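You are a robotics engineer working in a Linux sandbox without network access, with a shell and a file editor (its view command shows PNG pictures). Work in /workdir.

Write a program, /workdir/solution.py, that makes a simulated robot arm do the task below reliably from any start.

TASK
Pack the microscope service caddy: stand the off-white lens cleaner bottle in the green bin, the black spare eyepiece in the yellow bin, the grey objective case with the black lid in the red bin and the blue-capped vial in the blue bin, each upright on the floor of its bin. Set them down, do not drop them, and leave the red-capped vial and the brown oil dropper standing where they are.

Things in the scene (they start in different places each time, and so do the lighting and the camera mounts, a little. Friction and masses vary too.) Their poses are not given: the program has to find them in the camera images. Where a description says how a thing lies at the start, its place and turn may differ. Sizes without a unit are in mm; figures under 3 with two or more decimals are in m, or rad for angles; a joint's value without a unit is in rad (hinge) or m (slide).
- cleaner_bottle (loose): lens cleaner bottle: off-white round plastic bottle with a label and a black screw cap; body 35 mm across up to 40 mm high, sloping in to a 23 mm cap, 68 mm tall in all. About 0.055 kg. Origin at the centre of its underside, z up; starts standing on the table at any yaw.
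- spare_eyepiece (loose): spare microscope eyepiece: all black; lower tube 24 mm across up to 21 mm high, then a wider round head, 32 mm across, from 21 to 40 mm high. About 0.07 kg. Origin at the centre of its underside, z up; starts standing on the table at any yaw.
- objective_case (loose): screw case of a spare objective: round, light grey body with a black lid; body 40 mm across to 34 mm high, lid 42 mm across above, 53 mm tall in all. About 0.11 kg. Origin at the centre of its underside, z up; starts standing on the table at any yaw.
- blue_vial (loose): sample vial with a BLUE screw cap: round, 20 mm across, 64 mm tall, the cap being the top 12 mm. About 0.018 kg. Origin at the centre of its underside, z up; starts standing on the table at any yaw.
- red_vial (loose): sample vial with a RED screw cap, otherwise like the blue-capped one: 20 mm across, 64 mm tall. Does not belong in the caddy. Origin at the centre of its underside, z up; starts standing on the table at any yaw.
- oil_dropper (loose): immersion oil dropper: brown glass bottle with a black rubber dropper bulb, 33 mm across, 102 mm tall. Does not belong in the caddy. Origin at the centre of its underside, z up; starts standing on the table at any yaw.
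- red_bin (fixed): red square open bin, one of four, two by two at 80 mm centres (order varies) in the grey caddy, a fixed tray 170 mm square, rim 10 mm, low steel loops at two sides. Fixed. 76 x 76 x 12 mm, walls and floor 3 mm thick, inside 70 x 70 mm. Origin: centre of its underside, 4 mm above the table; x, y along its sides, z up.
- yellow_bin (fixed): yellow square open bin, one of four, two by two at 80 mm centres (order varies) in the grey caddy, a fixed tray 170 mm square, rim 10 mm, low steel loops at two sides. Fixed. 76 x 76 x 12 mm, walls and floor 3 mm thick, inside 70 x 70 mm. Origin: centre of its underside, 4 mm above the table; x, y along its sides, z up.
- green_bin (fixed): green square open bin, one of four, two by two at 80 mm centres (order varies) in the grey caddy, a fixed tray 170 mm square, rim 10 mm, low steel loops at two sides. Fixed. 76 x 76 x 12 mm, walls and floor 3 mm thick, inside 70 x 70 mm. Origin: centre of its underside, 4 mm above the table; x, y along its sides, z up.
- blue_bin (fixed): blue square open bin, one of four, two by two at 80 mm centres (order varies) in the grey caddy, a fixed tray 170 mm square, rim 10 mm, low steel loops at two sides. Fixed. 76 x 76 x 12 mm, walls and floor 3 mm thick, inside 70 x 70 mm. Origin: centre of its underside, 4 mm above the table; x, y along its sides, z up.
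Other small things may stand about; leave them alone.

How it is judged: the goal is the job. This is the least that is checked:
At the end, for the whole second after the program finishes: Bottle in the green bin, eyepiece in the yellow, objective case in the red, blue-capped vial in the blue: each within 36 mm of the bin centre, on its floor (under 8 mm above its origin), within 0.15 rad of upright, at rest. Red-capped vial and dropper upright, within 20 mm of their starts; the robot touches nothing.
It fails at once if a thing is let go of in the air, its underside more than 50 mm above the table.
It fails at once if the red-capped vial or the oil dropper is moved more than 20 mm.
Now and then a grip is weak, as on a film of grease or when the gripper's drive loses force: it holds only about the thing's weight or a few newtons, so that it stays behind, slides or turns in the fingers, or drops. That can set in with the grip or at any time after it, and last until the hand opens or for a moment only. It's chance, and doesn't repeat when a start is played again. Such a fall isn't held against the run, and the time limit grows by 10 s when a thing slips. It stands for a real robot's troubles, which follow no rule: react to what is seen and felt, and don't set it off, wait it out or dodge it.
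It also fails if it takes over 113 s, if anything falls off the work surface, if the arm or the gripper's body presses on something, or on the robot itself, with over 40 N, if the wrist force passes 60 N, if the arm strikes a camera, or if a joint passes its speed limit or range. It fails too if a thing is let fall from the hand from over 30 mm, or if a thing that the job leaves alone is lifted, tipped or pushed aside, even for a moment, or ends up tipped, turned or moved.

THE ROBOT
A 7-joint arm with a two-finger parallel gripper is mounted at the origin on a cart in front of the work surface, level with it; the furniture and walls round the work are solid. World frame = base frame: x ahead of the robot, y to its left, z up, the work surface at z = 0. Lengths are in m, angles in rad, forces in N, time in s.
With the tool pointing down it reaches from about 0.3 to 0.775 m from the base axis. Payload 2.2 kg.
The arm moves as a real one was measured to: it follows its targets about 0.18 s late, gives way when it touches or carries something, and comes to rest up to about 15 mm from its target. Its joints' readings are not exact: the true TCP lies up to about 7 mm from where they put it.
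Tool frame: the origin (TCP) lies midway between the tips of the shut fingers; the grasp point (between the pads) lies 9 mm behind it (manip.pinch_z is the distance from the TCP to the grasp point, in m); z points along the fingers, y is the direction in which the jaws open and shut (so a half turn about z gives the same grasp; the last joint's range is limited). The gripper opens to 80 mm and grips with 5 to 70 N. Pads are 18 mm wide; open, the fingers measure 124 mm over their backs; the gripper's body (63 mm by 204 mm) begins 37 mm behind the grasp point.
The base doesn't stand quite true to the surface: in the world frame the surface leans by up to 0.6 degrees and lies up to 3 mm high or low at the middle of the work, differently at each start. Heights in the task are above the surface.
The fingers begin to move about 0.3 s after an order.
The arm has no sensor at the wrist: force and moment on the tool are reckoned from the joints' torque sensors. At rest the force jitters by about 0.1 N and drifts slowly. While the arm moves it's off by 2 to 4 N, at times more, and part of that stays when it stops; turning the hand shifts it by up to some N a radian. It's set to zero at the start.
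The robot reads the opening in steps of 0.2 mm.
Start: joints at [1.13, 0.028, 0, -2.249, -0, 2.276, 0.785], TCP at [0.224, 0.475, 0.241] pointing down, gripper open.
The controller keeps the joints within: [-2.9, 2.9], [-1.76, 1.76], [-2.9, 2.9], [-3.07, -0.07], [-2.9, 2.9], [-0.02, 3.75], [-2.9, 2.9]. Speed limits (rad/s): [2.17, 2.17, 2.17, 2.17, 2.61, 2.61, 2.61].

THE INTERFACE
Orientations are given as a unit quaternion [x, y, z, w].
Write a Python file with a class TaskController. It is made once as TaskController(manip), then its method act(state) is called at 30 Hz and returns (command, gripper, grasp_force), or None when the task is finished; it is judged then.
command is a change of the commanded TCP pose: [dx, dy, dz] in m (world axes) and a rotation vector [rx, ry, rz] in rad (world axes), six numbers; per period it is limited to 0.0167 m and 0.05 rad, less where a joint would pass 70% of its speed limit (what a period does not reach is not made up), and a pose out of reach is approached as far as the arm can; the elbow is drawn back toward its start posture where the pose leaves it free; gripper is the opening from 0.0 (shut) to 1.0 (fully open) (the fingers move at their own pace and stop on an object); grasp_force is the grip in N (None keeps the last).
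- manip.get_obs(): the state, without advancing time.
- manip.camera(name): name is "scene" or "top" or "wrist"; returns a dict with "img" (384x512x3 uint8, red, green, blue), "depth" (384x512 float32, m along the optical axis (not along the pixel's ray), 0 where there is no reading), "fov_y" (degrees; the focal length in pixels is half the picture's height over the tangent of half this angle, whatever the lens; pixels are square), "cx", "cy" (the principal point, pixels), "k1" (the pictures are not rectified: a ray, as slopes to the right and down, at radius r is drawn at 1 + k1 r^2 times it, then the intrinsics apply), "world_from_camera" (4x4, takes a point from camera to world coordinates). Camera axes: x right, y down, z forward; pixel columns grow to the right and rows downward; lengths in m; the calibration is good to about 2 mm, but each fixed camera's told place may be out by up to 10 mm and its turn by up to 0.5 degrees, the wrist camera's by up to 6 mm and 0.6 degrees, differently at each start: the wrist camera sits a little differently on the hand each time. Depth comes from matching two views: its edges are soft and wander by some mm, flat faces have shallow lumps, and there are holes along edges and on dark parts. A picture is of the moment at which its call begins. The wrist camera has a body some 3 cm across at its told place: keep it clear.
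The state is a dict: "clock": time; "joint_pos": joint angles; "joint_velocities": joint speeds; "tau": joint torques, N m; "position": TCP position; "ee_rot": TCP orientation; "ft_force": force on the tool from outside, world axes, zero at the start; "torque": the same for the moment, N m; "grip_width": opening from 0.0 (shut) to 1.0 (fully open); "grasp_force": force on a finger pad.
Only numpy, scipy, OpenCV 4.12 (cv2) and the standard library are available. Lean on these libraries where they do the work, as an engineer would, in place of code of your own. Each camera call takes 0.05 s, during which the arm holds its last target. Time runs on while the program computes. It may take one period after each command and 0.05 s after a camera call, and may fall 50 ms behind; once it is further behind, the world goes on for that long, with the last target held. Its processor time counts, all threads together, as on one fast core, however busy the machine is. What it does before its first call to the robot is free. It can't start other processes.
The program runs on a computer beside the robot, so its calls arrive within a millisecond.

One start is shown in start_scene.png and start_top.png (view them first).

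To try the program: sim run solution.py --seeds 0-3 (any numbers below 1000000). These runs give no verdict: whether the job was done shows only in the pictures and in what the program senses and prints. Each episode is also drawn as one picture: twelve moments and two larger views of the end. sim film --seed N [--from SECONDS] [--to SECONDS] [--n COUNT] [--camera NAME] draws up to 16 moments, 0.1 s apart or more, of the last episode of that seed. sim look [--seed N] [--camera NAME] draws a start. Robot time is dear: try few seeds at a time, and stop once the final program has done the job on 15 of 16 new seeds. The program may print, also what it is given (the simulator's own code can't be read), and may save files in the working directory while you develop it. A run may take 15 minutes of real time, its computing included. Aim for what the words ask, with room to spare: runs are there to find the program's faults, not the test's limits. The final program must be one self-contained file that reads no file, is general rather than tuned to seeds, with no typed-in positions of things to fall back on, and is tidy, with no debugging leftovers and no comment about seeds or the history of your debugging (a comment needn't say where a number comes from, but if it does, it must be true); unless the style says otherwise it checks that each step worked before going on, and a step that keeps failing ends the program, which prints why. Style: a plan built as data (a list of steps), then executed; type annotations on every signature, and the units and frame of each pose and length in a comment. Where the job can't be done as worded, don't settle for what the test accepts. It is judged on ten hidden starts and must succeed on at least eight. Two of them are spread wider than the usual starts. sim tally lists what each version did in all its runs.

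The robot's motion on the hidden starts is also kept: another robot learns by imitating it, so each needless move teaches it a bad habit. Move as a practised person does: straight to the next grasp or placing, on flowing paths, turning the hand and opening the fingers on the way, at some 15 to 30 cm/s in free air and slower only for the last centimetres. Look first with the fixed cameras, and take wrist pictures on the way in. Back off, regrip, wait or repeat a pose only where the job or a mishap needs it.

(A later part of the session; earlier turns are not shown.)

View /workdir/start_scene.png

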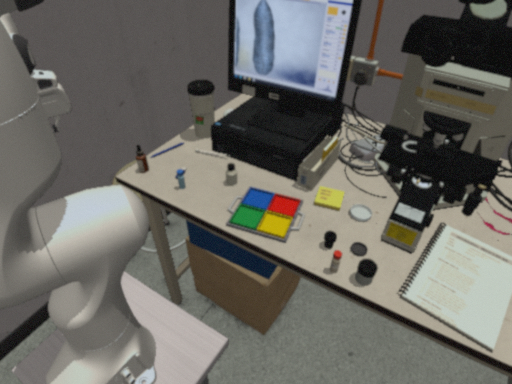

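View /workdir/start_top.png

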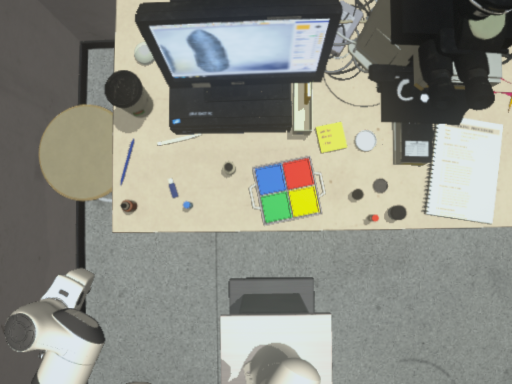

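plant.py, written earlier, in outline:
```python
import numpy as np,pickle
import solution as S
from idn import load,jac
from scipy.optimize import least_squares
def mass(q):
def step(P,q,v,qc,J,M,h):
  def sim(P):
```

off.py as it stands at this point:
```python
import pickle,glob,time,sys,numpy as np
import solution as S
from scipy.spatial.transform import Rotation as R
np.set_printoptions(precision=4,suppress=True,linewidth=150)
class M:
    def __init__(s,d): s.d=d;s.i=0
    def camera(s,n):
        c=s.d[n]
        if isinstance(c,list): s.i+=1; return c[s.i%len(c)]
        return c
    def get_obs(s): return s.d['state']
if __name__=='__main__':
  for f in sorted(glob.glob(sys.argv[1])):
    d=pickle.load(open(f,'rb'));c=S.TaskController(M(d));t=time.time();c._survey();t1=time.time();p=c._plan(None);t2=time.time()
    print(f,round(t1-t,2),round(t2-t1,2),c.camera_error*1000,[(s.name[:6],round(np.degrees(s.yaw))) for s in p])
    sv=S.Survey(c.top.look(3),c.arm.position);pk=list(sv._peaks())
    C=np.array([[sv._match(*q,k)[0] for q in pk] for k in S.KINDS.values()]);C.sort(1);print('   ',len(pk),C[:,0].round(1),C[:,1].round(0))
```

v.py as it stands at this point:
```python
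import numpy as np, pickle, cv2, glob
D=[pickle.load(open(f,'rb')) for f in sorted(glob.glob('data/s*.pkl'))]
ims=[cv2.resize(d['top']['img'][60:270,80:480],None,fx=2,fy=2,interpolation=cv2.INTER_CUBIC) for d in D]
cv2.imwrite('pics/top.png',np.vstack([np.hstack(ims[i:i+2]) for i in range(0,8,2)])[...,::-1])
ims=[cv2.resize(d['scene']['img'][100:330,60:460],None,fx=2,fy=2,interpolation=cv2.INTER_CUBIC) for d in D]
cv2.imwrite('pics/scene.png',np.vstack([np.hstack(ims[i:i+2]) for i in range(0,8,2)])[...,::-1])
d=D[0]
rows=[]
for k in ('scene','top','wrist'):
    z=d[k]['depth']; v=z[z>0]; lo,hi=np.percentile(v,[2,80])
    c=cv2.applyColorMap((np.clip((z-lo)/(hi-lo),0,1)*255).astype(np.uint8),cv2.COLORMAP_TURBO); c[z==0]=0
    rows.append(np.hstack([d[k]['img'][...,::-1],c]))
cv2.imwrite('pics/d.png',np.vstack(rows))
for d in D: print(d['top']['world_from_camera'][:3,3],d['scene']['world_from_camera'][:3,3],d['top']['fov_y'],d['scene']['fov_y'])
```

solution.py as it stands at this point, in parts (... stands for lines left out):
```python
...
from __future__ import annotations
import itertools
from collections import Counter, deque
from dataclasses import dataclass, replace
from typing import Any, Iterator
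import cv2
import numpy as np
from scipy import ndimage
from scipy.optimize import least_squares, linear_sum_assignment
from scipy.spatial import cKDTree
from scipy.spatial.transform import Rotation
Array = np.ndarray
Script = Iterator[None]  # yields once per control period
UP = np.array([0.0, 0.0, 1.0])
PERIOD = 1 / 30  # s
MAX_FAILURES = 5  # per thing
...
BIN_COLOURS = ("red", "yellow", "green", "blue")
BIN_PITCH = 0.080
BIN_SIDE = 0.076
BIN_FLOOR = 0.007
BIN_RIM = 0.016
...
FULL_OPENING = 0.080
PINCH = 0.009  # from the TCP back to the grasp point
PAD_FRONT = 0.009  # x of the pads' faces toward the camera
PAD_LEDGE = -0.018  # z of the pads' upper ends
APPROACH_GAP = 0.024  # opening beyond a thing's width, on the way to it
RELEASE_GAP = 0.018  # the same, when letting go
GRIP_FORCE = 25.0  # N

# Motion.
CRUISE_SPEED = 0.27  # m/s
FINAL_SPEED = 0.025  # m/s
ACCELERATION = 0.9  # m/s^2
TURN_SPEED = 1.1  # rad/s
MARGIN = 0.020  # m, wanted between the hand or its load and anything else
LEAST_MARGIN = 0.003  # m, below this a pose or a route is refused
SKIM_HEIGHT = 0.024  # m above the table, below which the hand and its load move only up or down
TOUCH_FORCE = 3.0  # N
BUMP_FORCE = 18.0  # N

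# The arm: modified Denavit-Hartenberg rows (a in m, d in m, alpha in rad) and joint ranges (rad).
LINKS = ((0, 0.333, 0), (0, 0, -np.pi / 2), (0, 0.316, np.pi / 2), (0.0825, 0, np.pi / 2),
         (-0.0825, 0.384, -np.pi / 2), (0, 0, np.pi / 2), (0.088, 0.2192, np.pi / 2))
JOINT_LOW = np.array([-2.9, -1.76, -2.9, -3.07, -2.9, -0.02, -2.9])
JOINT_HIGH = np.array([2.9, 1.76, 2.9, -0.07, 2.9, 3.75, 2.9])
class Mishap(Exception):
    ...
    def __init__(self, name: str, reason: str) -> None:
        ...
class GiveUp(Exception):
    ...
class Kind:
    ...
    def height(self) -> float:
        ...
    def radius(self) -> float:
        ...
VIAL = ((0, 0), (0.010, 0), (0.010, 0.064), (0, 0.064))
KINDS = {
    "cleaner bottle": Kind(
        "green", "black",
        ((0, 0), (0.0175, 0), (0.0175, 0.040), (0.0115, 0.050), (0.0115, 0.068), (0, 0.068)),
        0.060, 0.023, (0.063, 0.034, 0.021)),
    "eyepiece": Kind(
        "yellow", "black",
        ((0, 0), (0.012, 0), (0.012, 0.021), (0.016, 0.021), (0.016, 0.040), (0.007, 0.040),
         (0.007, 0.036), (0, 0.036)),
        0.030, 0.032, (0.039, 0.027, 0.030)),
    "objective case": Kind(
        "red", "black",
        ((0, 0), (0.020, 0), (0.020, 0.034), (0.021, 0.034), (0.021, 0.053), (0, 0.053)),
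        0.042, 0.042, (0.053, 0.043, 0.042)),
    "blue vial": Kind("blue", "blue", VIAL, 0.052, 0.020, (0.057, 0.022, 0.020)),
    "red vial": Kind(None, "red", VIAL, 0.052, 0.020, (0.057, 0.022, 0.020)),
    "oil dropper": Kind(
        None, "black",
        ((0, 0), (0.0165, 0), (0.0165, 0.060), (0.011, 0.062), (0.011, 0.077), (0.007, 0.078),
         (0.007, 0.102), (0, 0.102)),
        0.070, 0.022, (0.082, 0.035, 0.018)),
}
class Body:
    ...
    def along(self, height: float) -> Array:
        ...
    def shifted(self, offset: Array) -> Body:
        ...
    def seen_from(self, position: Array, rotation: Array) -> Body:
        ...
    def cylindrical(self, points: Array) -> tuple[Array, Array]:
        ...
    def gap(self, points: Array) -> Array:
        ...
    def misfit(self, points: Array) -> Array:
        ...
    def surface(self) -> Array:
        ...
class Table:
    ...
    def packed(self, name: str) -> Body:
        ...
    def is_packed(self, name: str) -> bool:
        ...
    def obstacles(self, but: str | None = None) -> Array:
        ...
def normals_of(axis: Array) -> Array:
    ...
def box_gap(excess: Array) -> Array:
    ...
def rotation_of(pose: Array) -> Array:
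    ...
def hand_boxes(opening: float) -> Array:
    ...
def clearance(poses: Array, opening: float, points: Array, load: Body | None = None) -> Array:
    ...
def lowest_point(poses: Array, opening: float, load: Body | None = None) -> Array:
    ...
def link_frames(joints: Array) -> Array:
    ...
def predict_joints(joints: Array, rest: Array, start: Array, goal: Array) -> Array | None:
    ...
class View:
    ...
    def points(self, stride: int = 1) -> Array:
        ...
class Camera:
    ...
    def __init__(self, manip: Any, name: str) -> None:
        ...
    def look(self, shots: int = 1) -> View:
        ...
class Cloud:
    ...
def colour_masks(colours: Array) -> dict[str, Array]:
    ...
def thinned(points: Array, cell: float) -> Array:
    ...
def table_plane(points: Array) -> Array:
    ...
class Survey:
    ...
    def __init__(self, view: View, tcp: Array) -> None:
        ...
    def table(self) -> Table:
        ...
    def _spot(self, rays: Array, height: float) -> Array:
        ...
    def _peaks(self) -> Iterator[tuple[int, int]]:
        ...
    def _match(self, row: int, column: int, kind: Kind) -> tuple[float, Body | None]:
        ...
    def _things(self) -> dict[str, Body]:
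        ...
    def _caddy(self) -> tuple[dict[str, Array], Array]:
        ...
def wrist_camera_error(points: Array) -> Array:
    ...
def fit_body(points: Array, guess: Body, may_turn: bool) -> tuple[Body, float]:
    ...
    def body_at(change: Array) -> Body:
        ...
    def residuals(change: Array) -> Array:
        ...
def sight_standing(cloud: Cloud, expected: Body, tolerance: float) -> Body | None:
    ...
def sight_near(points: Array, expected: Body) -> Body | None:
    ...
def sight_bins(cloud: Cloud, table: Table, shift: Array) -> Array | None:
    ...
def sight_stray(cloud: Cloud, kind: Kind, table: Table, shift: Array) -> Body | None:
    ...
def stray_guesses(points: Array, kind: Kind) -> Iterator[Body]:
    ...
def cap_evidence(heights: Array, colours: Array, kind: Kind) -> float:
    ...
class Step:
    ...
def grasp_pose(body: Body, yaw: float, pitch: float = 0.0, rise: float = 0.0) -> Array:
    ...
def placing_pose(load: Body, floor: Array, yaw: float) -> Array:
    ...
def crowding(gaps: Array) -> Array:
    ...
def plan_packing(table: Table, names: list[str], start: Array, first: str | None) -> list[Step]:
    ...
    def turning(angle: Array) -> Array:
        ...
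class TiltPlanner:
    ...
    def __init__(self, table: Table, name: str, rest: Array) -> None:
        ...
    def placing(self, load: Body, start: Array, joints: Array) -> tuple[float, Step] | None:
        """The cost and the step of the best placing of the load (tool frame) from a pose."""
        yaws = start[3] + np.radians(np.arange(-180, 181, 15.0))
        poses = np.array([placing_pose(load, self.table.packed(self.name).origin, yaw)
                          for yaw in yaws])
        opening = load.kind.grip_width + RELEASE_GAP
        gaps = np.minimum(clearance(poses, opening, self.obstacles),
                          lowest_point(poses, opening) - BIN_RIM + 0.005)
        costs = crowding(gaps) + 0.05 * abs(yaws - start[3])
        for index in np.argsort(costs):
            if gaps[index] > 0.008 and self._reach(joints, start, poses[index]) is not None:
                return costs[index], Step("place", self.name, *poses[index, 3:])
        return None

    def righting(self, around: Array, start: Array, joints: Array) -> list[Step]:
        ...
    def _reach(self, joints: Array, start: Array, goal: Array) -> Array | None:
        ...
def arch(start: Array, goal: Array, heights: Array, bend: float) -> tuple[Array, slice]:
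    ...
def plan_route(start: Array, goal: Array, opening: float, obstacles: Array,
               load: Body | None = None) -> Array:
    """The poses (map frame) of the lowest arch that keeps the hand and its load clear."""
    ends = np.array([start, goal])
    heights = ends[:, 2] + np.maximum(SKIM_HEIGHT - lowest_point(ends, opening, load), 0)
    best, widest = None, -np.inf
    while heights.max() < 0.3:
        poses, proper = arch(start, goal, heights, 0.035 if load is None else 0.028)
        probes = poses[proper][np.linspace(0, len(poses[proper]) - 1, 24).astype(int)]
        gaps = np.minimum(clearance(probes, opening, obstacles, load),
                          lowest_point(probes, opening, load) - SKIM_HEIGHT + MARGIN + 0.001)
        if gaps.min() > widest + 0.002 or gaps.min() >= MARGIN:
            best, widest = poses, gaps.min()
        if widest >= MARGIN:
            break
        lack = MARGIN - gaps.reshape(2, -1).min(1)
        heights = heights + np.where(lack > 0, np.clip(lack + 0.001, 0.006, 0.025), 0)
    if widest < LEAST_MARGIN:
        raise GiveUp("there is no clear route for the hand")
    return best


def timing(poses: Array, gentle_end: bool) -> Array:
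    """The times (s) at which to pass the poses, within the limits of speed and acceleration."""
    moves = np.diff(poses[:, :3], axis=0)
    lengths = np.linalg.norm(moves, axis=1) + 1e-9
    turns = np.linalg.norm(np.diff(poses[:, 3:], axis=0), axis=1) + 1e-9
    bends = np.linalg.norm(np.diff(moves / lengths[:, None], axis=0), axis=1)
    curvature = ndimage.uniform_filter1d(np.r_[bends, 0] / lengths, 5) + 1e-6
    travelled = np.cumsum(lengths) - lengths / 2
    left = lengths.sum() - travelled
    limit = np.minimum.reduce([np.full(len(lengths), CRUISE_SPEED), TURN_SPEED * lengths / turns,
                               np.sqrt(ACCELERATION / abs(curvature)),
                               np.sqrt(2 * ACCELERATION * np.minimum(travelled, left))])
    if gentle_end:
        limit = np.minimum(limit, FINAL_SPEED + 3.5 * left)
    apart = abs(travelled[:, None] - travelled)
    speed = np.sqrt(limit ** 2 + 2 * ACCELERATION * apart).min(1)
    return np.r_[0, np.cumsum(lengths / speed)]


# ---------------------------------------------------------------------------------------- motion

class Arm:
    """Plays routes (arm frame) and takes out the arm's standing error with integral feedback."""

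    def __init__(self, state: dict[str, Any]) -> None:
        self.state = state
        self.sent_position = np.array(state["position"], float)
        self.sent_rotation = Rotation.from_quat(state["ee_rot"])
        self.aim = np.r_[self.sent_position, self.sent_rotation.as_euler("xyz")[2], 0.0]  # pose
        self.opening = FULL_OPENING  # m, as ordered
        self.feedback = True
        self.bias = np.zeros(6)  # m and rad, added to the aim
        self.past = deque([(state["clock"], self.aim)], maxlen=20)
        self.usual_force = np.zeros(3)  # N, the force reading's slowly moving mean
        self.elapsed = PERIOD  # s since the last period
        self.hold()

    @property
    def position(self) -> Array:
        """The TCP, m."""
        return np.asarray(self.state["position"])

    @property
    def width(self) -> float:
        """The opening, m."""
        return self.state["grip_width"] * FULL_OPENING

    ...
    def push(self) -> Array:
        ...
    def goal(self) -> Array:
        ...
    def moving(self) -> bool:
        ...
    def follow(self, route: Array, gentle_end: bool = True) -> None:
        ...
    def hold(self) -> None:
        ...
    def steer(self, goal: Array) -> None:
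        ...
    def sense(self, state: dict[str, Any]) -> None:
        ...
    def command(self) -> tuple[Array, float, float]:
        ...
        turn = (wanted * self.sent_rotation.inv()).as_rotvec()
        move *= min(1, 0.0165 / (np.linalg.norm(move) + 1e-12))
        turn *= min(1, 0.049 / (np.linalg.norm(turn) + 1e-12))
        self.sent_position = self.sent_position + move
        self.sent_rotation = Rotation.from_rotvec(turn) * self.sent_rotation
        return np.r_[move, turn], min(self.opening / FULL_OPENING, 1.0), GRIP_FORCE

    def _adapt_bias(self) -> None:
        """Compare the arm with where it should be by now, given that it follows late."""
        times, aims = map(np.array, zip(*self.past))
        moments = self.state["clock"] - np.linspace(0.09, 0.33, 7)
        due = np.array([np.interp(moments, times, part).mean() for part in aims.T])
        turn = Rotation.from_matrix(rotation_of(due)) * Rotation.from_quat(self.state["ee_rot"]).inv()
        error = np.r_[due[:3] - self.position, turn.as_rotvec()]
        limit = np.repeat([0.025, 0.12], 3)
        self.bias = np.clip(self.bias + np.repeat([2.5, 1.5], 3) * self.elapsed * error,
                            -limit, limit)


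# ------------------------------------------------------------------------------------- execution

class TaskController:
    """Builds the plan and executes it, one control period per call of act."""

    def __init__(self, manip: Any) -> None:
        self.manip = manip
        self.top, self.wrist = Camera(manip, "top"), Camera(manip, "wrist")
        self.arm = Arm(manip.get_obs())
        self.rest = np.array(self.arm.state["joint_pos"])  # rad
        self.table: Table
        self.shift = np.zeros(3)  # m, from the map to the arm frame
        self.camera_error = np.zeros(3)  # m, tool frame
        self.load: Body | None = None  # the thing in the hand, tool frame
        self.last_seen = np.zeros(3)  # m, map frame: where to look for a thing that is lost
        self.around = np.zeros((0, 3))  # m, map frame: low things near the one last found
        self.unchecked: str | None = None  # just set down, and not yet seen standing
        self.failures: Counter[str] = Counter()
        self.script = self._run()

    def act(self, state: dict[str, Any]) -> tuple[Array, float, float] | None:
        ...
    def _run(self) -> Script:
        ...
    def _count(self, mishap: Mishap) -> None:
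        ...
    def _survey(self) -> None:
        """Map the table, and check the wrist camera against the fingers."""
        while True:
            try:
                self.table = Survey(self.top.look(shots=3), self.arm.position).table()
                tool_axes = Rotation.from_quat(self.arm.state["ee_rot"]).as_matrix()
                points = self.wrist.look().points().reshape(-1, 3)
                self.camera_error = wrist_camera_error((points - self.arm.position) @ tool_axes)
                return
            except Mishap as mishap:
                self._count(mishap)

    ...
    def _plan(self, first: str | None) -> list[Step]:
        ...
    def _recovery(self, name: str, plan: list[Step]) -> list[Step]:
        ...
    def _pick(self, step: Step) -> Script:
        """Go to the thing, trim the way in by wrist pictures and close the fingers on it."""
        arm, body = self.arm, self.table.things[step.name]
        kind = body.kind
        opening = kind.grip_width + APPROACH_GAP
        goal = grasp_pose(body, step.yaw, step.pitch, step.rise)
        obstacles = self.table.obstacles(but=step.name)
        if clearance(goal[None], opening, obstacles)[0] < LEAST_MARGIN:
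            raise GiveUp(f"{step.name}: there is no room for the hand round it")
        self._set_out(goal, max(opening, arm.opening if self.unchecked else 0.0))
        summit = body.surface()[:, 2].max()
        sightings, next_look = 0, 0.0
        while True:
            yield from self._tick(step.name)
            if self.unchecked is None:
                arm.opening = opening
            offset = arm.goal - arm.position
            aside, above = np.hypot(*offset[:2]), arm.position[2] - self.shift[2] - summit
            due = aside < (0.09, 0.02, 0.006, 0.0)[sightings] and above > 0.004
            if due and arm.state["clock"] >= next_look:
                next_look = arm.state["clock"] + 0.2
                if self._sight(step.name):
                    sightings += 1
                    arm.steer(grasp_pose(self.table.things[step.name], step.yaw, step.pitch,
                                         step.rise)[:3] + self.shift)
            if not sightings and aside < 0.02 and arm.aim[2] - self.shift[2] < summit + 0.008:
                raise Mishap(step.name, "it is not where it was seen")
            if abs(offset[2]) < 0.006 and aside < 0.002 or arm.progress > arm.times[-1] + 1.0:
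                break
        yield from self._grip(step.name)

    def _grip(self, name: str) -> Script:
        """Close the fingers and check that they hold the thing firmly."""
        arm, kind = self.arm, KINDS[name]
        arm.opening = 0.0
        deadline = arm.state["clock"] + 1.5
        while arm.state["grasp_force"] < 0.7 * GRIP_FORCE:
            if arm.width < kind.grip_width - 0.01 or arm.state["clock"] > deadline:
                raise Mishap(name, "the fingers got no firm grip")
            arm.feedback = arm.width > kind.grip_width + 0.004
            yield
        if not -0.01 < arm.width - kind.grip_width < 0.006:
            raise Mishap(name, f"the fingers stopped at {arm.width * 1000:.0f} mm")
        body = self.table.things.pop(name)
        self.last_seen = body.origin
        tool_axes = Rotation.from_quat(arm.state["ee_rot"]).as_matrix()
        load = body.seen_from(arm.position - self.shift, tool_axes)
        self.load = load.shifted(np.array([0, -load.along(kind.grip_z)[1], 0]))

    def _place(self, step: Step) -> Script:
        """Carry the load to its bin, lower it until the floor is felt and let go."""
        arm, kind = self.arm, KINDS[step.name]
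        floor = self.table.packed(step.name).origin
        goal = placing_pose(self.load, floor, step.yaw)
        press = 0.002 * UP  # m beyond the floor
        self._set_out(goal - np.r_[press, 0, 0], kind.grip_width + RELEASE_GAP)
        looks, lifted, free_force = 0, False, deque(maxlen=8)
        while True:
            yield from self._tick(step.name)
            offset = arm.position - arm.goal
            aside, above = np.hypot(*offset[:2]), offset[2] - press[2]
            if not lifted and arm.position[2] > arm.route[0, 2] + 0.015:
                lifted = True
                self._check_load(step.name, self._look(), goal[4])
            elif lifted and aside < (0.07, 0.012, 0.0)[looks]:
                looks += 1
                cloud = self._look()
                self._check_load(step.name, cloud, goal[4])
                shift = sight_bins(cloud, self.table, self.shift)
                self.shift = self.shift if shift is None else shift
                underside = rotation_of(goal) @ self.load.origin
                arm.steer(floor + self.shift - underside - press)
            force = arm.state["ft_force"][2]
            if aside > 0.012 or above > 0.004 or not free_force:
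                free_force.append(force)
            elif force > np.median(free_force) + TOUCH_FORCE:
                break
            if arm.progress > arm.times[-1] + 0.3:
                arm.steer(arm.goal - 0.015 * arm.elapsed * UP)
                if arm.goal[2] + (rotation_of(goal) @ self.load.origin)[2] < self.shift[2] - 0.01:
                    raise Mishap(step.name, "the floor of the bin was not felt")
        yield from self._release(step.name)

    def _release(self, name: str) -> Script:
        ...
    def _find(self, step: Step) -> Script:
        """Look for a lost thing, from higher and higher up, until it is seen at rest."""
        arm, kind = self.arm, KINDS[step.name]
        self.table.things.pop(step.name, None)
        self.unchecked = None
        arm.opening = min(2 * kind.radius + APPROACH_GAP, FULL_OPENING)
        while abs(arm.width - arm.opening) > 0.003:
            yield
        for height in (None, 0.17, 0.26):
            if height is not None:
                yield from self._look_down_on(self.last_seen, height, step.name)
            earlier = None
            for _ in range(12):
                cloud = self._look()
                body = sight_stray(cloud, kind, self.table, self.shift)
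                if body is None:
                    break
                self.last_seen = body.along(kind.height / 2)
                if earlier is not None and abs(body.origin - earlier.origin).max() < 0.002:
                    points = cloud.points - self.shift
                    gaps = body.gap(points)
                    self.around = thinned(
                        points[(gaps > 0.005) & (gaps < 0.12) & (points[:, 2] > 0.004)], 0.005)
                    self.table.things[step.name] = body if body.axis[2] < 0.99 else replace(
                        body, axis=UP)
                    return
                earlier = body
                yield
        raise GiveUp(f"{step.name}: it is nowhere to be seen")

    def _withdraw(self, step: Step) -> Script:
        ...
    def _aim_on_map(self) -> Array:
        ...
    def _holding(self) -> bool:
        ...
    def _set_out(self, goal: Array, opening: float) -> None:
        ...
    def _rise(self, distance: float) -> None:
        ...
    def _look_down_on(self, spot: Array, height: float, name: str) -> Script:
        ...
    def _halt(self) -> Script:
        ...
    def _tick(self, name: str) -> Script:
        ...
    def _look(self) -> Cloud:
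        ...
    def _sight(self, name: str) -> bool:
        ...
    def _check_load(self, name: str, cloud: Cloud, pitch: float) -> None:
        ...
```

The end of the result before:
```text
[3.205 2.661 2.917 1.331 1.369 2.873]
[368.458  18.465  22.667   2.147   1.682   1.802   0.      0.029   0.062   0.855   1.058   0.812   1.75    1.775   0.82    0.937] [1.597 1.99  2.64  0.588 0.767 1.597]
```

```bash
cd /workdir; cat > tune.py <<'E'
import numpy as np,pickle,glob,itertools,sys
import solution as S
from plant import *
from off import M as Mock
from scipy.spatial.transform import Rotation as R
from multiprocessing import Pool
P=np.load('P.npy')
class Plant:
    def __init__(s,q,P):
        s.P=P[None];s.q=q[None].copy();s.v=s.q*0;s.qc=q.copy();s.rest=q.copy();s.u=s.q.copy();s.t=0;s.buf=[q.copy()]*4;T,_=jac(q);s.p=T[:3,3].copy();s.R=R.from_matrix(T[:3,:3])
    def state(s):
        T,J=jac(s.q[0]);return dict(clock=s.t,position=T[:3,3],ee_rot=R.from_matrix(T[:3,:3]).as_quat(),joint_pos=s.q[0],joint_velocities=s.v[0],ft_force=np.zeros(3),grip_width=1,v=(J@s.v[0])[:3])
    def run(s,c,n=4):
        old=s.qc.copy()
        if c is not None:
            s.p=s.p+c[:3];s.R=R.from_rotvec(c[3:])*s.R
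            for i in range(2):
                T,J=jac(s.qc);I=np.linalg.pinv(J);s.qc=s.qc+I@np.r_[s.p-T[:3,3],R.from_matrix(s.R.as_matrix()@T[:3,:3].T).as_rotvec()]+(i==0)*.025*(np.eye(7)-I@J)@(s.rest-s.qc)
        J=jac(s.q[0])[1];M=mass(s.q[0])
        for i in range(n):
            s.buf.append(old+(s.qc-old)*min(1,(i+1)/4));s.u=s.u+(s.buf.pop(0)-s.u)*(1-np.exp(-1/120/s.P[0,8]));s.q,s.v=step(s.P,s.q,s.v,s.u,J,M,1/120);s.t+=1/120
def routes(f):
    d=pickle.load(open(f,'rb'));c=S.TaskController(Mock(d));c._survey();plan=c._plan(None);a=c.arm.aim;out=[];T=c.table
    for st in plan[:-1]:
        if st.action=='pick':
            g=S.grasp_pose(T.things[st.name],st.yaw);out.append(S.plan_route(a,g,.05,T.obstacles()));load=T.things.pop(st.name).seen_from(g[:3],S.rotation_of(g))
        else:
            g=S.placing_pose(load,T.packed(st.name).origin,st.yaw);out.append(S.plan_route(a,g,.05,T.obstacles(),load));T.things[st.name]=T.packed(st.name)
        a=g
    return d['state']['joint_pos'],out
RS=[routes(f) for f in sorted(glob.glob('data/s*.pkl'))[:3]]
class A(S.Arm):
    par=None;I=np.zeros(6);E=np.zeros(6)
    def _adapt_bias(s):
        kp,ki,leak,lo,hi,kr,vg=s.par
        times,aims=map(np.array,zip(*s.past));mo=s.state['clock']-np.linspace(lo,hi,7)
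        due=np.array([np.interp(mo,times,p).mean() for p in aims.T])
        e=np.r_[due[:3]-s.position,(R.from_matrix(S.rotation_of(due))*R.from_quat(s.state['ee_rot']).inv()).as_rotvec()]
        vel=(aims[-1]-due)[:3]/.2
        g=np.r_[np.repeat(1/(1+(np.linalg.norm(vel[:2])/vg)**2),2),1/(1+(vel[2]/vg)**2),0,0,0]
        s.I=s.I+s.elapsed*(ki*g*e-leak*s.I*(1-g))
        s.bias=s.I+e*np.repeat([kp,kr],3)
def trial(par,cls=A):
    rows=[];tr=[]
    for k,(q,rs) in enumerate(RS):
        p=P.copy();p[9:]*=(1,1.25,.8)[k]
        pl=Plant(q,p);arm=cls(pl.state());arm.par=par
        for r in rs:
            arm.follow(r);L=[];n=0
            while arm.progress<arm.times[-1]+.7:
                st=pl.state();arm.sense(st);n+=1
                if n in(25,36): pl.run(None,6)
                pl.run(arm.command()[0]);L.append(np.r_[arm.progress-arm.times[-1],st['position']-r[-1,:3],st['v'],np.linalg.norm(r[:,:3]-st['position'],axis=1).min()])
            L=np.array(L);tr.append(L);l=L[L[:,0]>-.8];xy=np.hypot(l[:,1],l[:,2]);i=np.argmax(l[:,3]<.004);j=np.argmax(l[:,3]<.025)
            rows.append([xy[j]*1e3,xy[i]*1e3,xy[-10]*1e3,xy[-1]*1e3,-l[:,3].min()*1e3,abs(l[-1,3])*1e3,-l[i,6]*1e3,l[i,0]*10,L[:,7].max()*1e3,np.linalg.norm(L[:,4:7],axis=1).max()*1e3])
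    rows=np.array(rows);return f'{par} mean {rows.mean(0).round(1)} max {rows.max(0).round(1)}'
if __name__=='__main__':
    np.set_printoptions(precision=1,suppress=True,linewidth=200)
    print('xy@25 xy@4 xy+.4 xy+.7 overshoot zend v@4 t@4 pathdev vmax')
    ps=eval(sys.argv[1])
    for r in Pool(4).map(trial,ps): print(r)
E
OMP_NUM_THREADS=1 python3 tune.py "[(0,0,0,.09,.33,0,.03),(0,2.5,0,.09,.33,0,9)]+[(kp,ki,2,.09,hi,kr,.03) for kp in (.6,1.2,1.8) for ki in (0,3) for hi in (.33,) for kr in (0,.8)]+[(1.2,2,2,lo,hi,.5,.03) for lo,hi in ((.05,.3),(.05,.38),(.1,.4),(.15,.25))]"
```

```text
xy@25 xy@4 xy+.4 xy+.7 overshoot zend v@4 t@4 pathdev vmax
(0, 0, 0, 0.09, 0.33, 0, 0.03) mean [ 12.6  31.4   5.6   4.9  -3.3   3.5   3.   -0.5  13.3 296.4] max [114.5 128.5   8.5   7.6  -1.7   5.3  48.6   4.9  16.4 328.8]
(0, 2.5, 0, 0.09, 0.33, 0, 9) mean [ 12.3   7.8   5.3   5.    5.    3.2  74.8   0.4  15.2 316. ] max [118.9  15.6  13.    8.8   9.7   7.7 119.1   2.7  23.  358.2]
(0.6, 0, 2, 0.09, 0.33, 0, 0.03) mean [  5.7   4.4   3.6   3.1  -1.8   1.9  20.4   1.9  10.2 307.1] max [  8.4   6.2   4.6   4.3  -0.4   3.2  46.3   3.1  13.1 332. ]
(0.6, 0, 2, 0.09, 0.33, 0.8, 0.03) mean [  5.6   4.5   3.7   3.2  -1.9   2.   19.4   1.9  10.3 308. ] max [  8.3   5.9   4.7   4.4  -0.5   3.1  44.9   3.5  13.1 337.5]
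(0.6, 3, 2, 0.09, 0.33, 0, 0.03) mean [  4.8   2.7   1.5   1.4  -0.3   0.5  24.1   1.7  11.  307.1] max [  7.9   5.7   4.5   2.6   0.7   1.5  49.4   2.5  13.6 333.1]
(0.6, 3, 2, 0.09, 0.33, 0.8, 0.03) mean [  4.7   2.7   1.5   1.2  -0.3   0.5  22.4   1.7  11.  308.2] max [  7.6   5.4   5.    2.1   0.5   1.7  48.    2.6  13.4 334. ]
(1.2, 0, 2, 0.09, 0.33, 0, 0.03) mean [  5.6   4.2   3.2   2.5  -0.3   0.9  30.9   1.8   9.7 333.7] max [ 12.7   9.9   6.2   4.9   1.6   2.   79.8   3.3  13.7 383.3]
(1.2, 0, 2, 0.09, 0.33, 0.8, 0.03) mean [  5.4   4.1   3.3   2.4  -0.4   1.   29.5   1.9   9.7 331.4] max [ 12.5   9.    6.    5.1   1.4   1.8  74.3   3.6  13.7 382.8]
(1.2, 3, 2, 0.09, 0.33, 0, 0.03) mean [  5.4   4.6   3.6   3.4   0.8   0.8  34.7   1.7  10.5 337. ] max [ 14.   12.4  10.6  11.9   3.1   2.   78.4   3.3  16.  441.3]
(1.2, 3, 2, 0.09, 0.33, 0.8, 0.03) mean [  5.2   4.2   3.5   3.2   0.8   0.6  32.2   1.8  10.4 336.5] max [ 13.9  13.1  10.8  12.1   2.7   1.9  71.8   3.3  16.2 446. ]
(1.8, 0, 2, 0.09, 0.33, 0, 0.03) mean [ 32.7  25.8  29.7  35.   15.4   7.8 186.9   0.2  56.4 596.4] max [163.4  59.3  60.2  57.   35.   27.8 358.2   2.6  76.5 707.7]
(1.8, 0, 2, 0.09, 0.33, 0.8, 0.03) mean [ 31.4  24.5  27.7  32.2  13.9   8.2 170.8   0.4  54.7 597.5] max [121.1  50.6  61.3  59.4  29.   23.4 339.4   2.6  80.1 709.5]
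(1.8, 3, 2, 0.09, 0.33, 0, 0.03) mean [ 27.1  25.2  36.2  45.1  19.2  12.9 172.4   0.2  69.8 641.9] max [136.6  51.2  70.7  83.9  45.2  45.2 395.8   2.6  90.4 740.3]
(1.8, 3, 2, 0.09, 0.33, 0.8, 0.03) mean [ 35.2  28.6  37.   38.4  20.6  16.3 181.6  -0.2  67.8 626.2] max [156.4 156.4  64.5  79.6  54.   59.5 418.9   3.5  94.3 726.5]
(1.2, 2, 2, 0.05, 0.3, 0.5, 0.03) mean [  6.1   4.4   3.5   3.    0.8   0.6  34.    1.6  11.4 351.5] max [ 17.   11.1  11.5  12.2   3.5   1.6  83.8   3.   17.  446.5]
(1.2, 2, 2, 0.05, 0.38, 0.5, 0.03) mean [  6.    3.8   3.2   2.7   0.2   0.6  32.    2.   10.4 339.7] max [ 15.3  14.8   9.2   9.5   1.7   1.3  55.1   3.4  15.3 417.1]
(1.2, 2, 2, 0.1, 0.4, 0.5, 0.03) mean [  5.6   3.4   3.    2.4   0.    0.6  32.4   2.1   9.9 327.5] max [ 12.6  10.5   6.9   7.1   1.2   1.4  67.9   3.6  13.7 391. ]
(1.2, 2, 2, 0.15, 0.25, 0.5, 0.03) mean [  5.6   4.1   3.6   3.2   1.    0.6  37.7   1.6  11.3 346.3] max [ 15.9   9.8  10.   10.8   4.    1.7  76.1   3.3  16.1 454.4]
```

```bash
cd /workdir; sed -i 's/^CRUISE_SPEED = 0.27/CRUISE_SPEED = 0.25/; s/^ACCELERATION = 0.9/ACCELERATION = 0.75/' solution.py; OMP_NUM_THREADS=1 python3 tune.py "[(kp,ki,lk,lo,hi,.6,vg) for kp in (.55,.75) for ki in (3,4.5) for lk in (3,) for lo,hi in ((.09,.33),(.08,.38)) for vg in (.03,.08)]"
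```

```text
xy@25 xy@4 xy+.4 xy+.7 overshoot zend v@4 t@4 pathdev vmax
(0.55, 3, 3, 0.09, 0.33, 0.6, 0.03) mean [  4.8   2.4   1.5   1.3  -0.4   0.5  22.7   1.9  10.4 283.7] max [  7.4   6.6   4.6   2.2   0.3   1.7  48.9   3.3  12.7 308.1]
(0.55, 3, 3, 0.09, 0.33, 0.6, 0.08) mean [  4.6   3.    1.8   1.5   0.2   0.3  31.7   1.3  10.2 285. ] max [  7.5   7.9   4.6   2.4   1.2   1.   57.    1.9  12.5 309.6]
(0.55, 3, 3, 0.08, 0.38, 0.6, 0.03) mean [  5.1   2.1   1.3   1.2  -0.6   0.6  19.8   2.2  10.4 279.5] max [  8.    5.1   4.3   2.4   0.2   1.8  38.8   3.7  12.8 302.3]
(0.55, 3, 3, 0.08, 0.38, 0.6, 0.08) mean [  5.    2.4   1.6   1.5  -0.2   0.4  26.2   1.9  10.2 280.3] max [  7.9   7.1   5.    2.2   0.4   1.4  55.3   3.   12.7 303.8]
(0.55, 4.5, 3, 0.09, 0.33, 0.6, 0.03) mean [  4.6   3.2   2.6   1.9   0.2   0.6  25.    1.8   9.9 282.1] max [  8.2   6.6   5.1   3.4   1.8   1.8  50.5   2.7  11.9 303.5]
(0.55, 4.5, 3, 0.09, 0.33, 0.6, 0.08) mean [  4.4   3.6   2.9   2.3   0.8   0.6  38.2   1.1   9.3 283.4] max [  8.3   8.8   4.5   3.3   2.2   1.8  73.3   1.7  12.8 306.6]
(0.55, 4.5, 3, 0.08, 0.38, 0.6, 0.03) mean [  4.9   2.8   2.3   1.8   0.    0.5  22.8   2.2   9.9 277.9] max [  8.5   4.6   5.1   2.9   1.7   1.7  40.    4.3  11.9 302.6]
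(0.55, 4.5, 3, 0.08, 0.38, 0.6, 0.08) mean [  4.8   3.3   2.6   2.1   0.4   0.6  30.5   1.7   9.4 278.7] max [  8.3   7.8   5.1   3.3   1.7   1.7  61.3   2.7  11.8 305.4]
(0.75, 3, 3, 0.09, 0.33, 0.6, 0.03) mean [  4.9   2.6   1.4   1.4  -0.2   0.5  24.1   1.8   9.9 287.1] max [  7.4   5.4   3.3   3.4   0.8   1.5  46.7   3.3  12.3 313.8]
(0.75, 3, 3, 0.09, 0.33, 0.6, 0.08) mean [  4.6   2.8   1.7   1.6   0.3   0.4  32.2   1.3   9.7 288.3] max [  7.2   7.9   3.6   3.6   1.2   1.2  65.4   2.4  12.2 316.3]
(0.75, 3, 3, 0.08, 0.38, 0.6, 0.03) mean [  5.    1.9   1.4   1.3  -0.5   0.6  24.1   2.2   9.8 282.4] max [  7.8   4.6   3.2   3.    0.6   1.6  46.    4.3  12.2 309.8]
(0.75, 3, 3, 0.08, 0.38, 0.6, 0.08) mean [  4.9   2.4   1.6   1.5  -0.1   0.5  27.2   1.9   9.6 283.3] max [  8.4   6.1   3.6   3.2   0.9   1.2  50.7   3.3  12.2 311.7]
(0.75, 4.5, 3, 0.09, 0.33, 0.6, 0.03) mean [  4.7   3.1   2.3   2.1   0.4   0.6  26.    1.8   9.5 285.6] max [  8.1   5.3   5.2   5.3   1.9   1.9  49.8   3.3  11.5 314. ]
(0.75, 4.5, 3, 0.09, 0.33, 0.6, 0.08) mean [  4.5   3.5   2.6   2.4   0.9   0.7  36.5   1.2   9.  286.7] max [  7.6   8.1   5.6   5.6   2.2   2.2  67.5   2.7  12.2 317.9]
(0.75, 4.5, 3, 0.08, 0.38, 0.6, 0.03) mean [  4.8   2.6   2.1   1.8   0.2   0.5  25.4   2.2   9.5 281.3] max [  8.    5.2   4.1   4.4   1.8   1.8  45.4   4.   11.4 310. ]
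(0.75, 4.5, 3, 0.08, 0.38, 0.6, 0.08) mean [  4.8   3.2   2.4   2.1   0.5   0.6  31.    1.8   9.1 282.3] max [  9.    7.    4.7   4.9   2.1   2.1  57.3   3.3  11.3 313. ]
```

```bash
cd /workdir; cat > ed1.py <<'E'
import re
s=open('solution.py').read()
def rep(a,b):
    global s
    assert s.count(a)==1,(s.count(a),a);s=s.replace(a,b)
i=s.index('    def _adapt_bias');j=s.index('# ----',i)
s=s[:i]+'''    def _adapt_bias(self) -> None:
        """Push against the gap to where the arm should be by now, given that it follows late.

        The integral part works only along slow axes, where friction holds the arm short.
        """
        times, aims = map(np.array, zip(*self.past))
        moments = self.state["clock"] - np.linspace(0.08, 0.38, 7)
        due = np.array([np.interp(moments, times, part).mean() for part in aims.T])
        turn = Rotation.from_matrix(rotation_of(due) @ self.tool_axes.T).as_rotvec()
        self.error = due[:3] - self.position
        lead = self.aim[:3] - due[:3]
        slow = 1 / (1 + (np.r_[[np.hypot(*lead[:2])] * 2, lead[2]] / 0.006) ** 2)
        self.integral += 3 * self.elapsed * (slow * self.error - (1 - slow) * self.integral)
        self.integral = np.clip(self.integral, -0.015, 0.015)
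        self.bias = np.r_[self.integral + 0.6 * self.error, 0.6 * turn]


'''+s[j:]
rep('''        self.bias = np.zeros(6)  # m and rad, added to the aim
''','''        self.error, self.integral = np.zeros(3), np.zeros(3)  # m
        self.bias = np.zeros(6)  # m and rad, added to the aim
''')
rep('''    @property
    def width(self)''','''    @property
    def tool_axes(self) -> Array:
        return Rotation.from_quat(self.state["ee_rot"]).as_matrix()

    @property
    def width(self)''')
rep("takes out the arm's standing error with integral feedback","takes out the arm's errors with feedback on the TCP pose")
rep('''                tool_axes = Rotation.from_quat(self.arm.state["ee_rot"]).as_matrix()
                points = self.wrist.look().points().reshape(-1, 3)
                self.camera_error = wrist_camera_error((points - self.arm.position) @ tool_axes)
''','''                points = self.wrist.look().points().reshape(-1, 3) - self.arm.position
                self.camera_error = wrist_camera_error(points @ self.arm.tool_axes)
''')
rep('''        tool_axes = Rotation.from_quat(arm.state["ee_rot"]).as_matrix()
        load = body.seen_from(arm.position - self.shift, tool_axes)''','''        load = body.seen_from(arm.position - self.shift, arm.tool_axes)''')
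rep("FINAL_SPEED = 0.025","FINAL_SPEED = 0.015")
rep("FINAL_SPEED + 3.5 * left","FINAL_SPEED + 3.8 * left")
rep("SKIM_HEIGHT = 0.024","SKIM_HEIGHT = 0.026")
rep("abs(offset[2]) < 0.006 and aside < 0.002","abs(offset[2]) < 0.010 and aside < 0.004")
rep("(0.09, 0.02, 0.006, 0.0)","(0.075, 0.03, 0.01, 0.0)")
rep("press = 0.002 * UP","press = 0.005 * UP")
rep('''            force = arm.state["ft_force"][2]
            if aside > 0.012 or above > 0.004 or not free_force:
                free_force.append(force)
            elif force > np.median(free_force) + TOUCH_FORCE:
                break
''','''            force = arm.state["ft_force"][2]
            heights.append(arm.position[2])
            stalled = above < 0.003 and np.ptp(heights) < 0.0004 and arm.error[2] < -0.002
            if aside > 0.012 or above > 0.004 or not free_force:
                free_force.append(force)
            elif stalled or force > np.median(free_force) + TOUCH_FORCE:
                break
''')
rep("looks, lifted, free_force = 0, False, deque(maxlen=8)","looks, lifted, free_force, heights = 0, False, deque(maxlen=8), deque(maxlen=3)")
rep("crowding(gaps) + 0.05 * abs(yaws - start[3])","crowding(gaps) + 0.1 * abs(yaws - start[3])")
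rep('''    ends = np.array([start, goal])
''','''    if np.hypot(*(goal - start)[:2]) < 0.008 and abs(goal - start)[3:].max() < 0.1:
        return np.linspace(start, goal, 30)
    ends = np.array([start, goal])
''')
rep("if not sightings and aside < 0.02 and arm.aim[2] - self.shift[2] < summit + 0.008:","blind = not sightings and step.name != self.found\n            if blind and aside < 0.02 and arm.aim[2] - self.shift[2] < summit + 0.008:")
rep('''        self.around = np.zeros((0, 3))  # m, map frame: low things near the one last found
''','''        self.found: str | None = None  # the thing last found again
        self.around = np.zeros((0, 3))  # m, map frame: low things near it
''')
rep('''                        body, axis=UP)
''','''                        body, axis=UP)
                    self.found = step.name
''')
open('solution.py','w').write(s)
E
python3 ed1.py; sim run dev.py --seeds 1-3 | grep -v 'load True'
```

```text
seed 1: ran (25.13 s, 0.07 s of it while the program computed)
  peaks (forces smoothed over 0.04 s; joint_speed as a share of its limit): {'wrist_N': 7.06, 'joint_speed': 0.54}
  printed:
    0.00 plan [('pick', 'blue v', 60, 0, 0.0), ('place', 'blue v', 60, 0, 0.0), ('pick', 'eyepie', 60, 0, 0.0), ('place', 'eyepie', 70, 0, 0.0), ('pick', 'object', 30, 0, 0.0), ('place', 'object', 10, 0, 0.0), ('pick', 'cleane', -20, 0, 0.0), ('place', 'cleane', -20, 0, 0.0), ('withdraw', 'cleane', 0, 0, 0.0)]
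    1.27 sight blue vial True [14.5 -9.9  5.3] off [-70.   22.  118.2]
    1.58 sight blue vial True [ 13.2 -10.6   4.5] off [-25.6   6.2  72.5]
    1.80 sight blue vial True [ 12.5 -10.6   3.9] off [-0.3 -7.5 36.7]
    2.72 grip blue vial 18.9 [-0.1 -0.3 44.2] off [-1.1  1.2  1.2]
    6.07 touch blue vial off [ 0.5 -1.1  5.8] [ 0.5 -0.1  1.5] shift [ 11.2 -16.    2.5]
    6.97 stands blue vial [1.8 0.3 0.7]
    7.58 sight eyepiece True [ 12.5 -18.9   4.2] off [-25.2  69.5  91.4]
    7.83 sight eyepiece True [ 11.3 -19.7   3.5] off [-12.9  22.8  69.3]
    8.05 sight eyepiece True [ 11.3 -19.4   3. ] off [-6.1  1.4 43.5]
    9.03 grip eyepiece 29.6 [-1.4  0.1 22. ] off [0.5 1.5 1. ]
    11.72 touch eyepiece off [ 0.4 -0.1  4.1] [-5.4 -0.4 14.3] shift [ 12.1 -14.9   3.3]
    12.65 stands eyepiece [ 0.5 -0.7 -0.7]
    13.70 sight objective case True [ 11.3 -19.8   4.3] off [-0.8 67.9 80.6]
    13.92 sight objective case True [ 10.2 -20.7   3.8] off [-3.7 29.2 72.5]
    14.13 sight objective case True [  9.7 -20.1   3.3] off [-4.5  5.3 48.5]
    15.12 grip objective case 41.7 [-0.7  0.1 34.1] off [0.4 1.1 1.1]
    17.97 touch objective case off [ 0.7 -0.2  4.1] [-1.7  0.8  3.2] shift [ 14.  -16.    3.3]
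    18.83 stands objective case [ 1.4 -0.1 -1. ]
    19.28 sight cleaner bottle False [ 14.  -16.    3.3] off [ 50.8 -46.4  64.1]
    19.50 sight cleaner bottle True [ 12.1 -15.4   2.6] off [ 20.4 -13.2  63.5]
    19.72 sight cleaner bottle True [ 11.9 -14.3   2.9] off [ 4.9 -3.1 47.7]
    20.67 grip cleaner bottle 22.3 [ 0.8 -0.1 52.2] off [-0.8 -0.7  1.2]
    22.85 touch cleaner bottle off [-0.8  0.4  4.7] [-1.6  0.3 11.9] shift [ 12.9 -17.5   2.9]
    23.72 stands cleaner bottle [ 2.5 -1.3 -0.2]
    Packed all four things in 23.8 s.
    log 45635
seed 2: ran (25.59 s, 0.06 s of it while the program computed)
  peaks (forces smoothed over 0.04 s; joint_speed as a share of its limit): {'wrist_N': 8.48, 'joint_speed': 0.55}
  printed:
    0.00 plan [('pick', 'cleane', 60, 0, 0.0), ('place', 'cleane', 70, 0, 0.0), ('pick', 'object', 100, 0, 0.0), ('place', 'object', 140, 0, 0.0), ('pick', 'eyepie', 150, 0, 0.0), ('place', 'eyepie', 100, 0, 0.0), ('pick', 'blue v', 60, 0, 0.0), ('place', 'blue v', 30, 0, 0.0), ('withdraw', 'blue v', 0, 0, 0.0)]
    1.93 sight cleaner bottle True [-0.7 -2.7  5.7] off [-57.   37.5  96.4]
    2.14 sight cleaner bottle True [-1.6 -3.2  5. ] off [-22.7  11.8  69.4]
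    2.36 sight cleaner bottle True [-1.9 -3.1  4.5] off [-3.8 -4.  42.6]
    3.27 grip cleaner bottle 22.3 [-0.5  0.  52.1] off [-0.8  1.4  1.1]
    At 5.2 s, cleaner bottle: the hand bumped into something
    5.66 plan [('place', 'cleane', 70, 0, 0.0), ('pick', 'object', 110, 0, 0.0), ('place', 'object', 140, 0, 0.0), ('pick', 'eyepie', 150, 0, 0.0), ('place', 'eyepie', 100, 0, 0.0), ('pick', 'blue v', 60, 0, 0.0), ('place', 'blue v', 30, 0, 0.0), ('withdraw', 'blue v', 0, 0, 0.0)]
    6.53 touch cleaner bottle off [-2.7  0.3  3.9] [-1.4 -0.4  0.1] shift [-2.7 -4.5  3.3]
    7.39 stands cleaner bottle [-2.6  0.3 -1.1]
    7.97 sight objective case True [-1.1 -5.9  2.6] off [-23.8  66.   88.8]
    8.22 sight objective case True [-1.9 -6.7  1.8] off [-13.3  25.1  73.3]
    8.44 sight objective case True [-2.5 -6.3  1.3] off [-6.4  4.8 46. ]
    9.46 grip objective case 41.7 [-1.   0.2 33.9] off [0.1 1.1 0.9]
    11.07 touch objective case off [-2.8  2.6  5.5] [-0.1  2.   3.2] shift [-3.4 -5.7  1.9]
    11.94 stands objective case [ 0.8 -0.2  0.3]
    13.39 sight eyepiece True [ -3.4 -10.3   1.3] off [  2.7  72.8 104.1]
    13.64 sight eyepiece True [-3.4 -9.7  0.9] off [-4.  26.1 92.7]
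    13.86 sight eyepiece True [-3.9 -9.8  0.2] off [-7.3  6.6 68.5]
    14.94 grip eyepiece 30.1 [-0.2  0.4 21.8] off [0.3 0.6 0.8]
    18.62 touch eyepiece off [0.1 1.8 3.8] [-2.8 -0.3  5. ] shift [-2.4 -3.2  3.6]
    19.49 stands eyepiece [ 0.8 -0.8 -1.2]
    19.91 sight blue vial True [-1.9 -3.6  3. ] off [ 26.4 -64.9  63.8]
    20.19 sight blue vial True [-1.5 -3.6  3.6] off [ 11.2 -24.   67. ]
    20.41 sight blue vial True [-1.9 -3.4  3.9] off [ 0.4 -2.7 58.3]
    21.49 grip blue vial 18.9 [ 1.   0.1 42.7] off [-0.2 -0.8 -0.3]
    23.27 touch blue vial off [-1.3  1.6  4.9] [-1.3  0.1  4.4] shift [-0.6 -4.6  3.6]
    24.18 stands blue vial [ 0.3 -0.5  0. ]
    Packed all four things in 24.3 s.
    log 43256
seed 3: ran (26.17 s, 0.07 s of it while the program computed)
  peaks (forces smoothed over 0.04 s; joint_speed as a share of its limit): {'wrist_N': 8.19, 'joint_speed': 0.56}
  printed:
    0.00 plan [('pick', 'blue v', 10, 0, 0.0), ('place', 'blue v', 0, 0, 0.0), ('pick', 'cleane', -20, 0, 0.0), ('place', 'cleane', 0, 0, 0.0), ('pick', 'eyepie', 30, 0, 0.0), ('place', 'eyepie', 60, 0, 0.0), ('pick', 'object', 90, 0, 0.0), ('place', 'object', 130, 0, 0.0), ('withdraw', 'object', 0, 0, 0.0)]
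    3.37 sight blue vial True [3.5 0.2 0.7] off [-30.2  65.   92.3]
    3.58 sight blue vial True [2.  0.3 0.4] off [-17.9  23.9  76.4]
    3.80 sight blue vial True [2.  0.6 0.2] off [-5.8  3.5 49.7]
    4.75 grip blue vial 18.9 [-0.6  0.2 43.8] off [0.5 1.1 0.8]
    6.87 touch blue vial off [0.2 0.1 6.5] [-1.5 -0.5 -0.7] shift [5.7 3.7 0.2]
    7.73 stands blue vial [-0.1  0.5  1.2]
    8.65 sight cleaner bottle True [4.1 1.  1.6] off [-6.6 73.8 78.5]
    8.87 sight cleaner bottle True [3.3 1.2 1. ] off [-5.3 28.8 65.2]
    9.08 sight cleaner bottle True [3.  1.4 0.8] off [-5.8  2.5 45.9]
    10.03 grip cleaner bottle 22.3 [ 0.4 -0.3 52.2] off [0.5 1.5 1.2]
    At 12.2 s, cleaner bottle: the hand bumped into something
    12.62 plan [('place', 'cleane', 0, 0, 0.0), ('pick', 'eyepie', 30, 0, 0.0), ('place', 'eyepie', 60, 0, 0.0), ('pick', 'object', 90, 0, 0.0), ('place', 'object', 130, 0, 0.0), ('withdraw', 'object', 0, 0, 0.0)]
    At 13.3 s, cleaner bottle: the hand bumped into something
    13.35 plan [('place', 'cleane', 0, 0, 0.0), ('pick', 'eyepie', 30, 0, 0.0), ('place', 'eyepie', 60, 0, 0.0), ('pick', 'object', 90, 0, 0.0), ('place', 'object', 130, 0, 0.0), ('withdraw', 'object', 0, 0, 0.0)]
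    13.48 touch cleaner bottle off [-2.4 -0.4  4.5] [ 0.7  0.3 -0.1] shift [5.3 5.  0.4]
    14.35 stands cleaner bottle [-3.  -0.6 -0.7]
    15.20 sight eyepiece True [ 2.8  1.3 -0.8] off [ 3.5 73.  88. ]
    15.45 sight eyepiece True [ 1.8  1.1 -1.2] off [-0.8 24.  71.3]
    15.67 sight eyepiece True [ 1.5  1.7 -1.2] off [-4.2  2.4 42.1]
    16.62 grip eyepiece 29.6 [-0.4 -0.  22.2] off [0.3 0.8 1.2]
    19.33 touch eyepiece off [0.2 1.3 5.8] [-0.1  0.   2.3] shift [6.4 5.6 0.3]
    20.23 stands eyepiece [ 1.4 -0.7  0.6]
    20.62 sight objective case True [ 5.3  8.3 -0.5] off [ 37.2 -59.4  69.7]
    20.83 sight objective case True [6.  8.4 0.1] off [ 14.9 -21.1  69.2]
    21.05 sight objective case True [5.7 9.  0.3] off [ 1.5 -2.5 56.2]
    22.13 grip objective case 41.7 [ 1.5  0.1 32.9] off [ 0.  -1.3 -0.1]
    23.85 touch objective case off [-1.4  2.5  4.7] [-4.1  0.1 12.1] shift [ 4.5  7.9 -0. ]
    24.72 stands objective case [-0.7  1.  -0.3]
    Packed all four things in 24.9 s.
    log 43616
seed 1 drawn, picture: /workdir/pics/film_14_1.png
seed 2 drawn, picture: /workdir/pics/film_14_2.png
seed 3 drawn, picture: /workdir/pics/film_14_3.png
3 run
```

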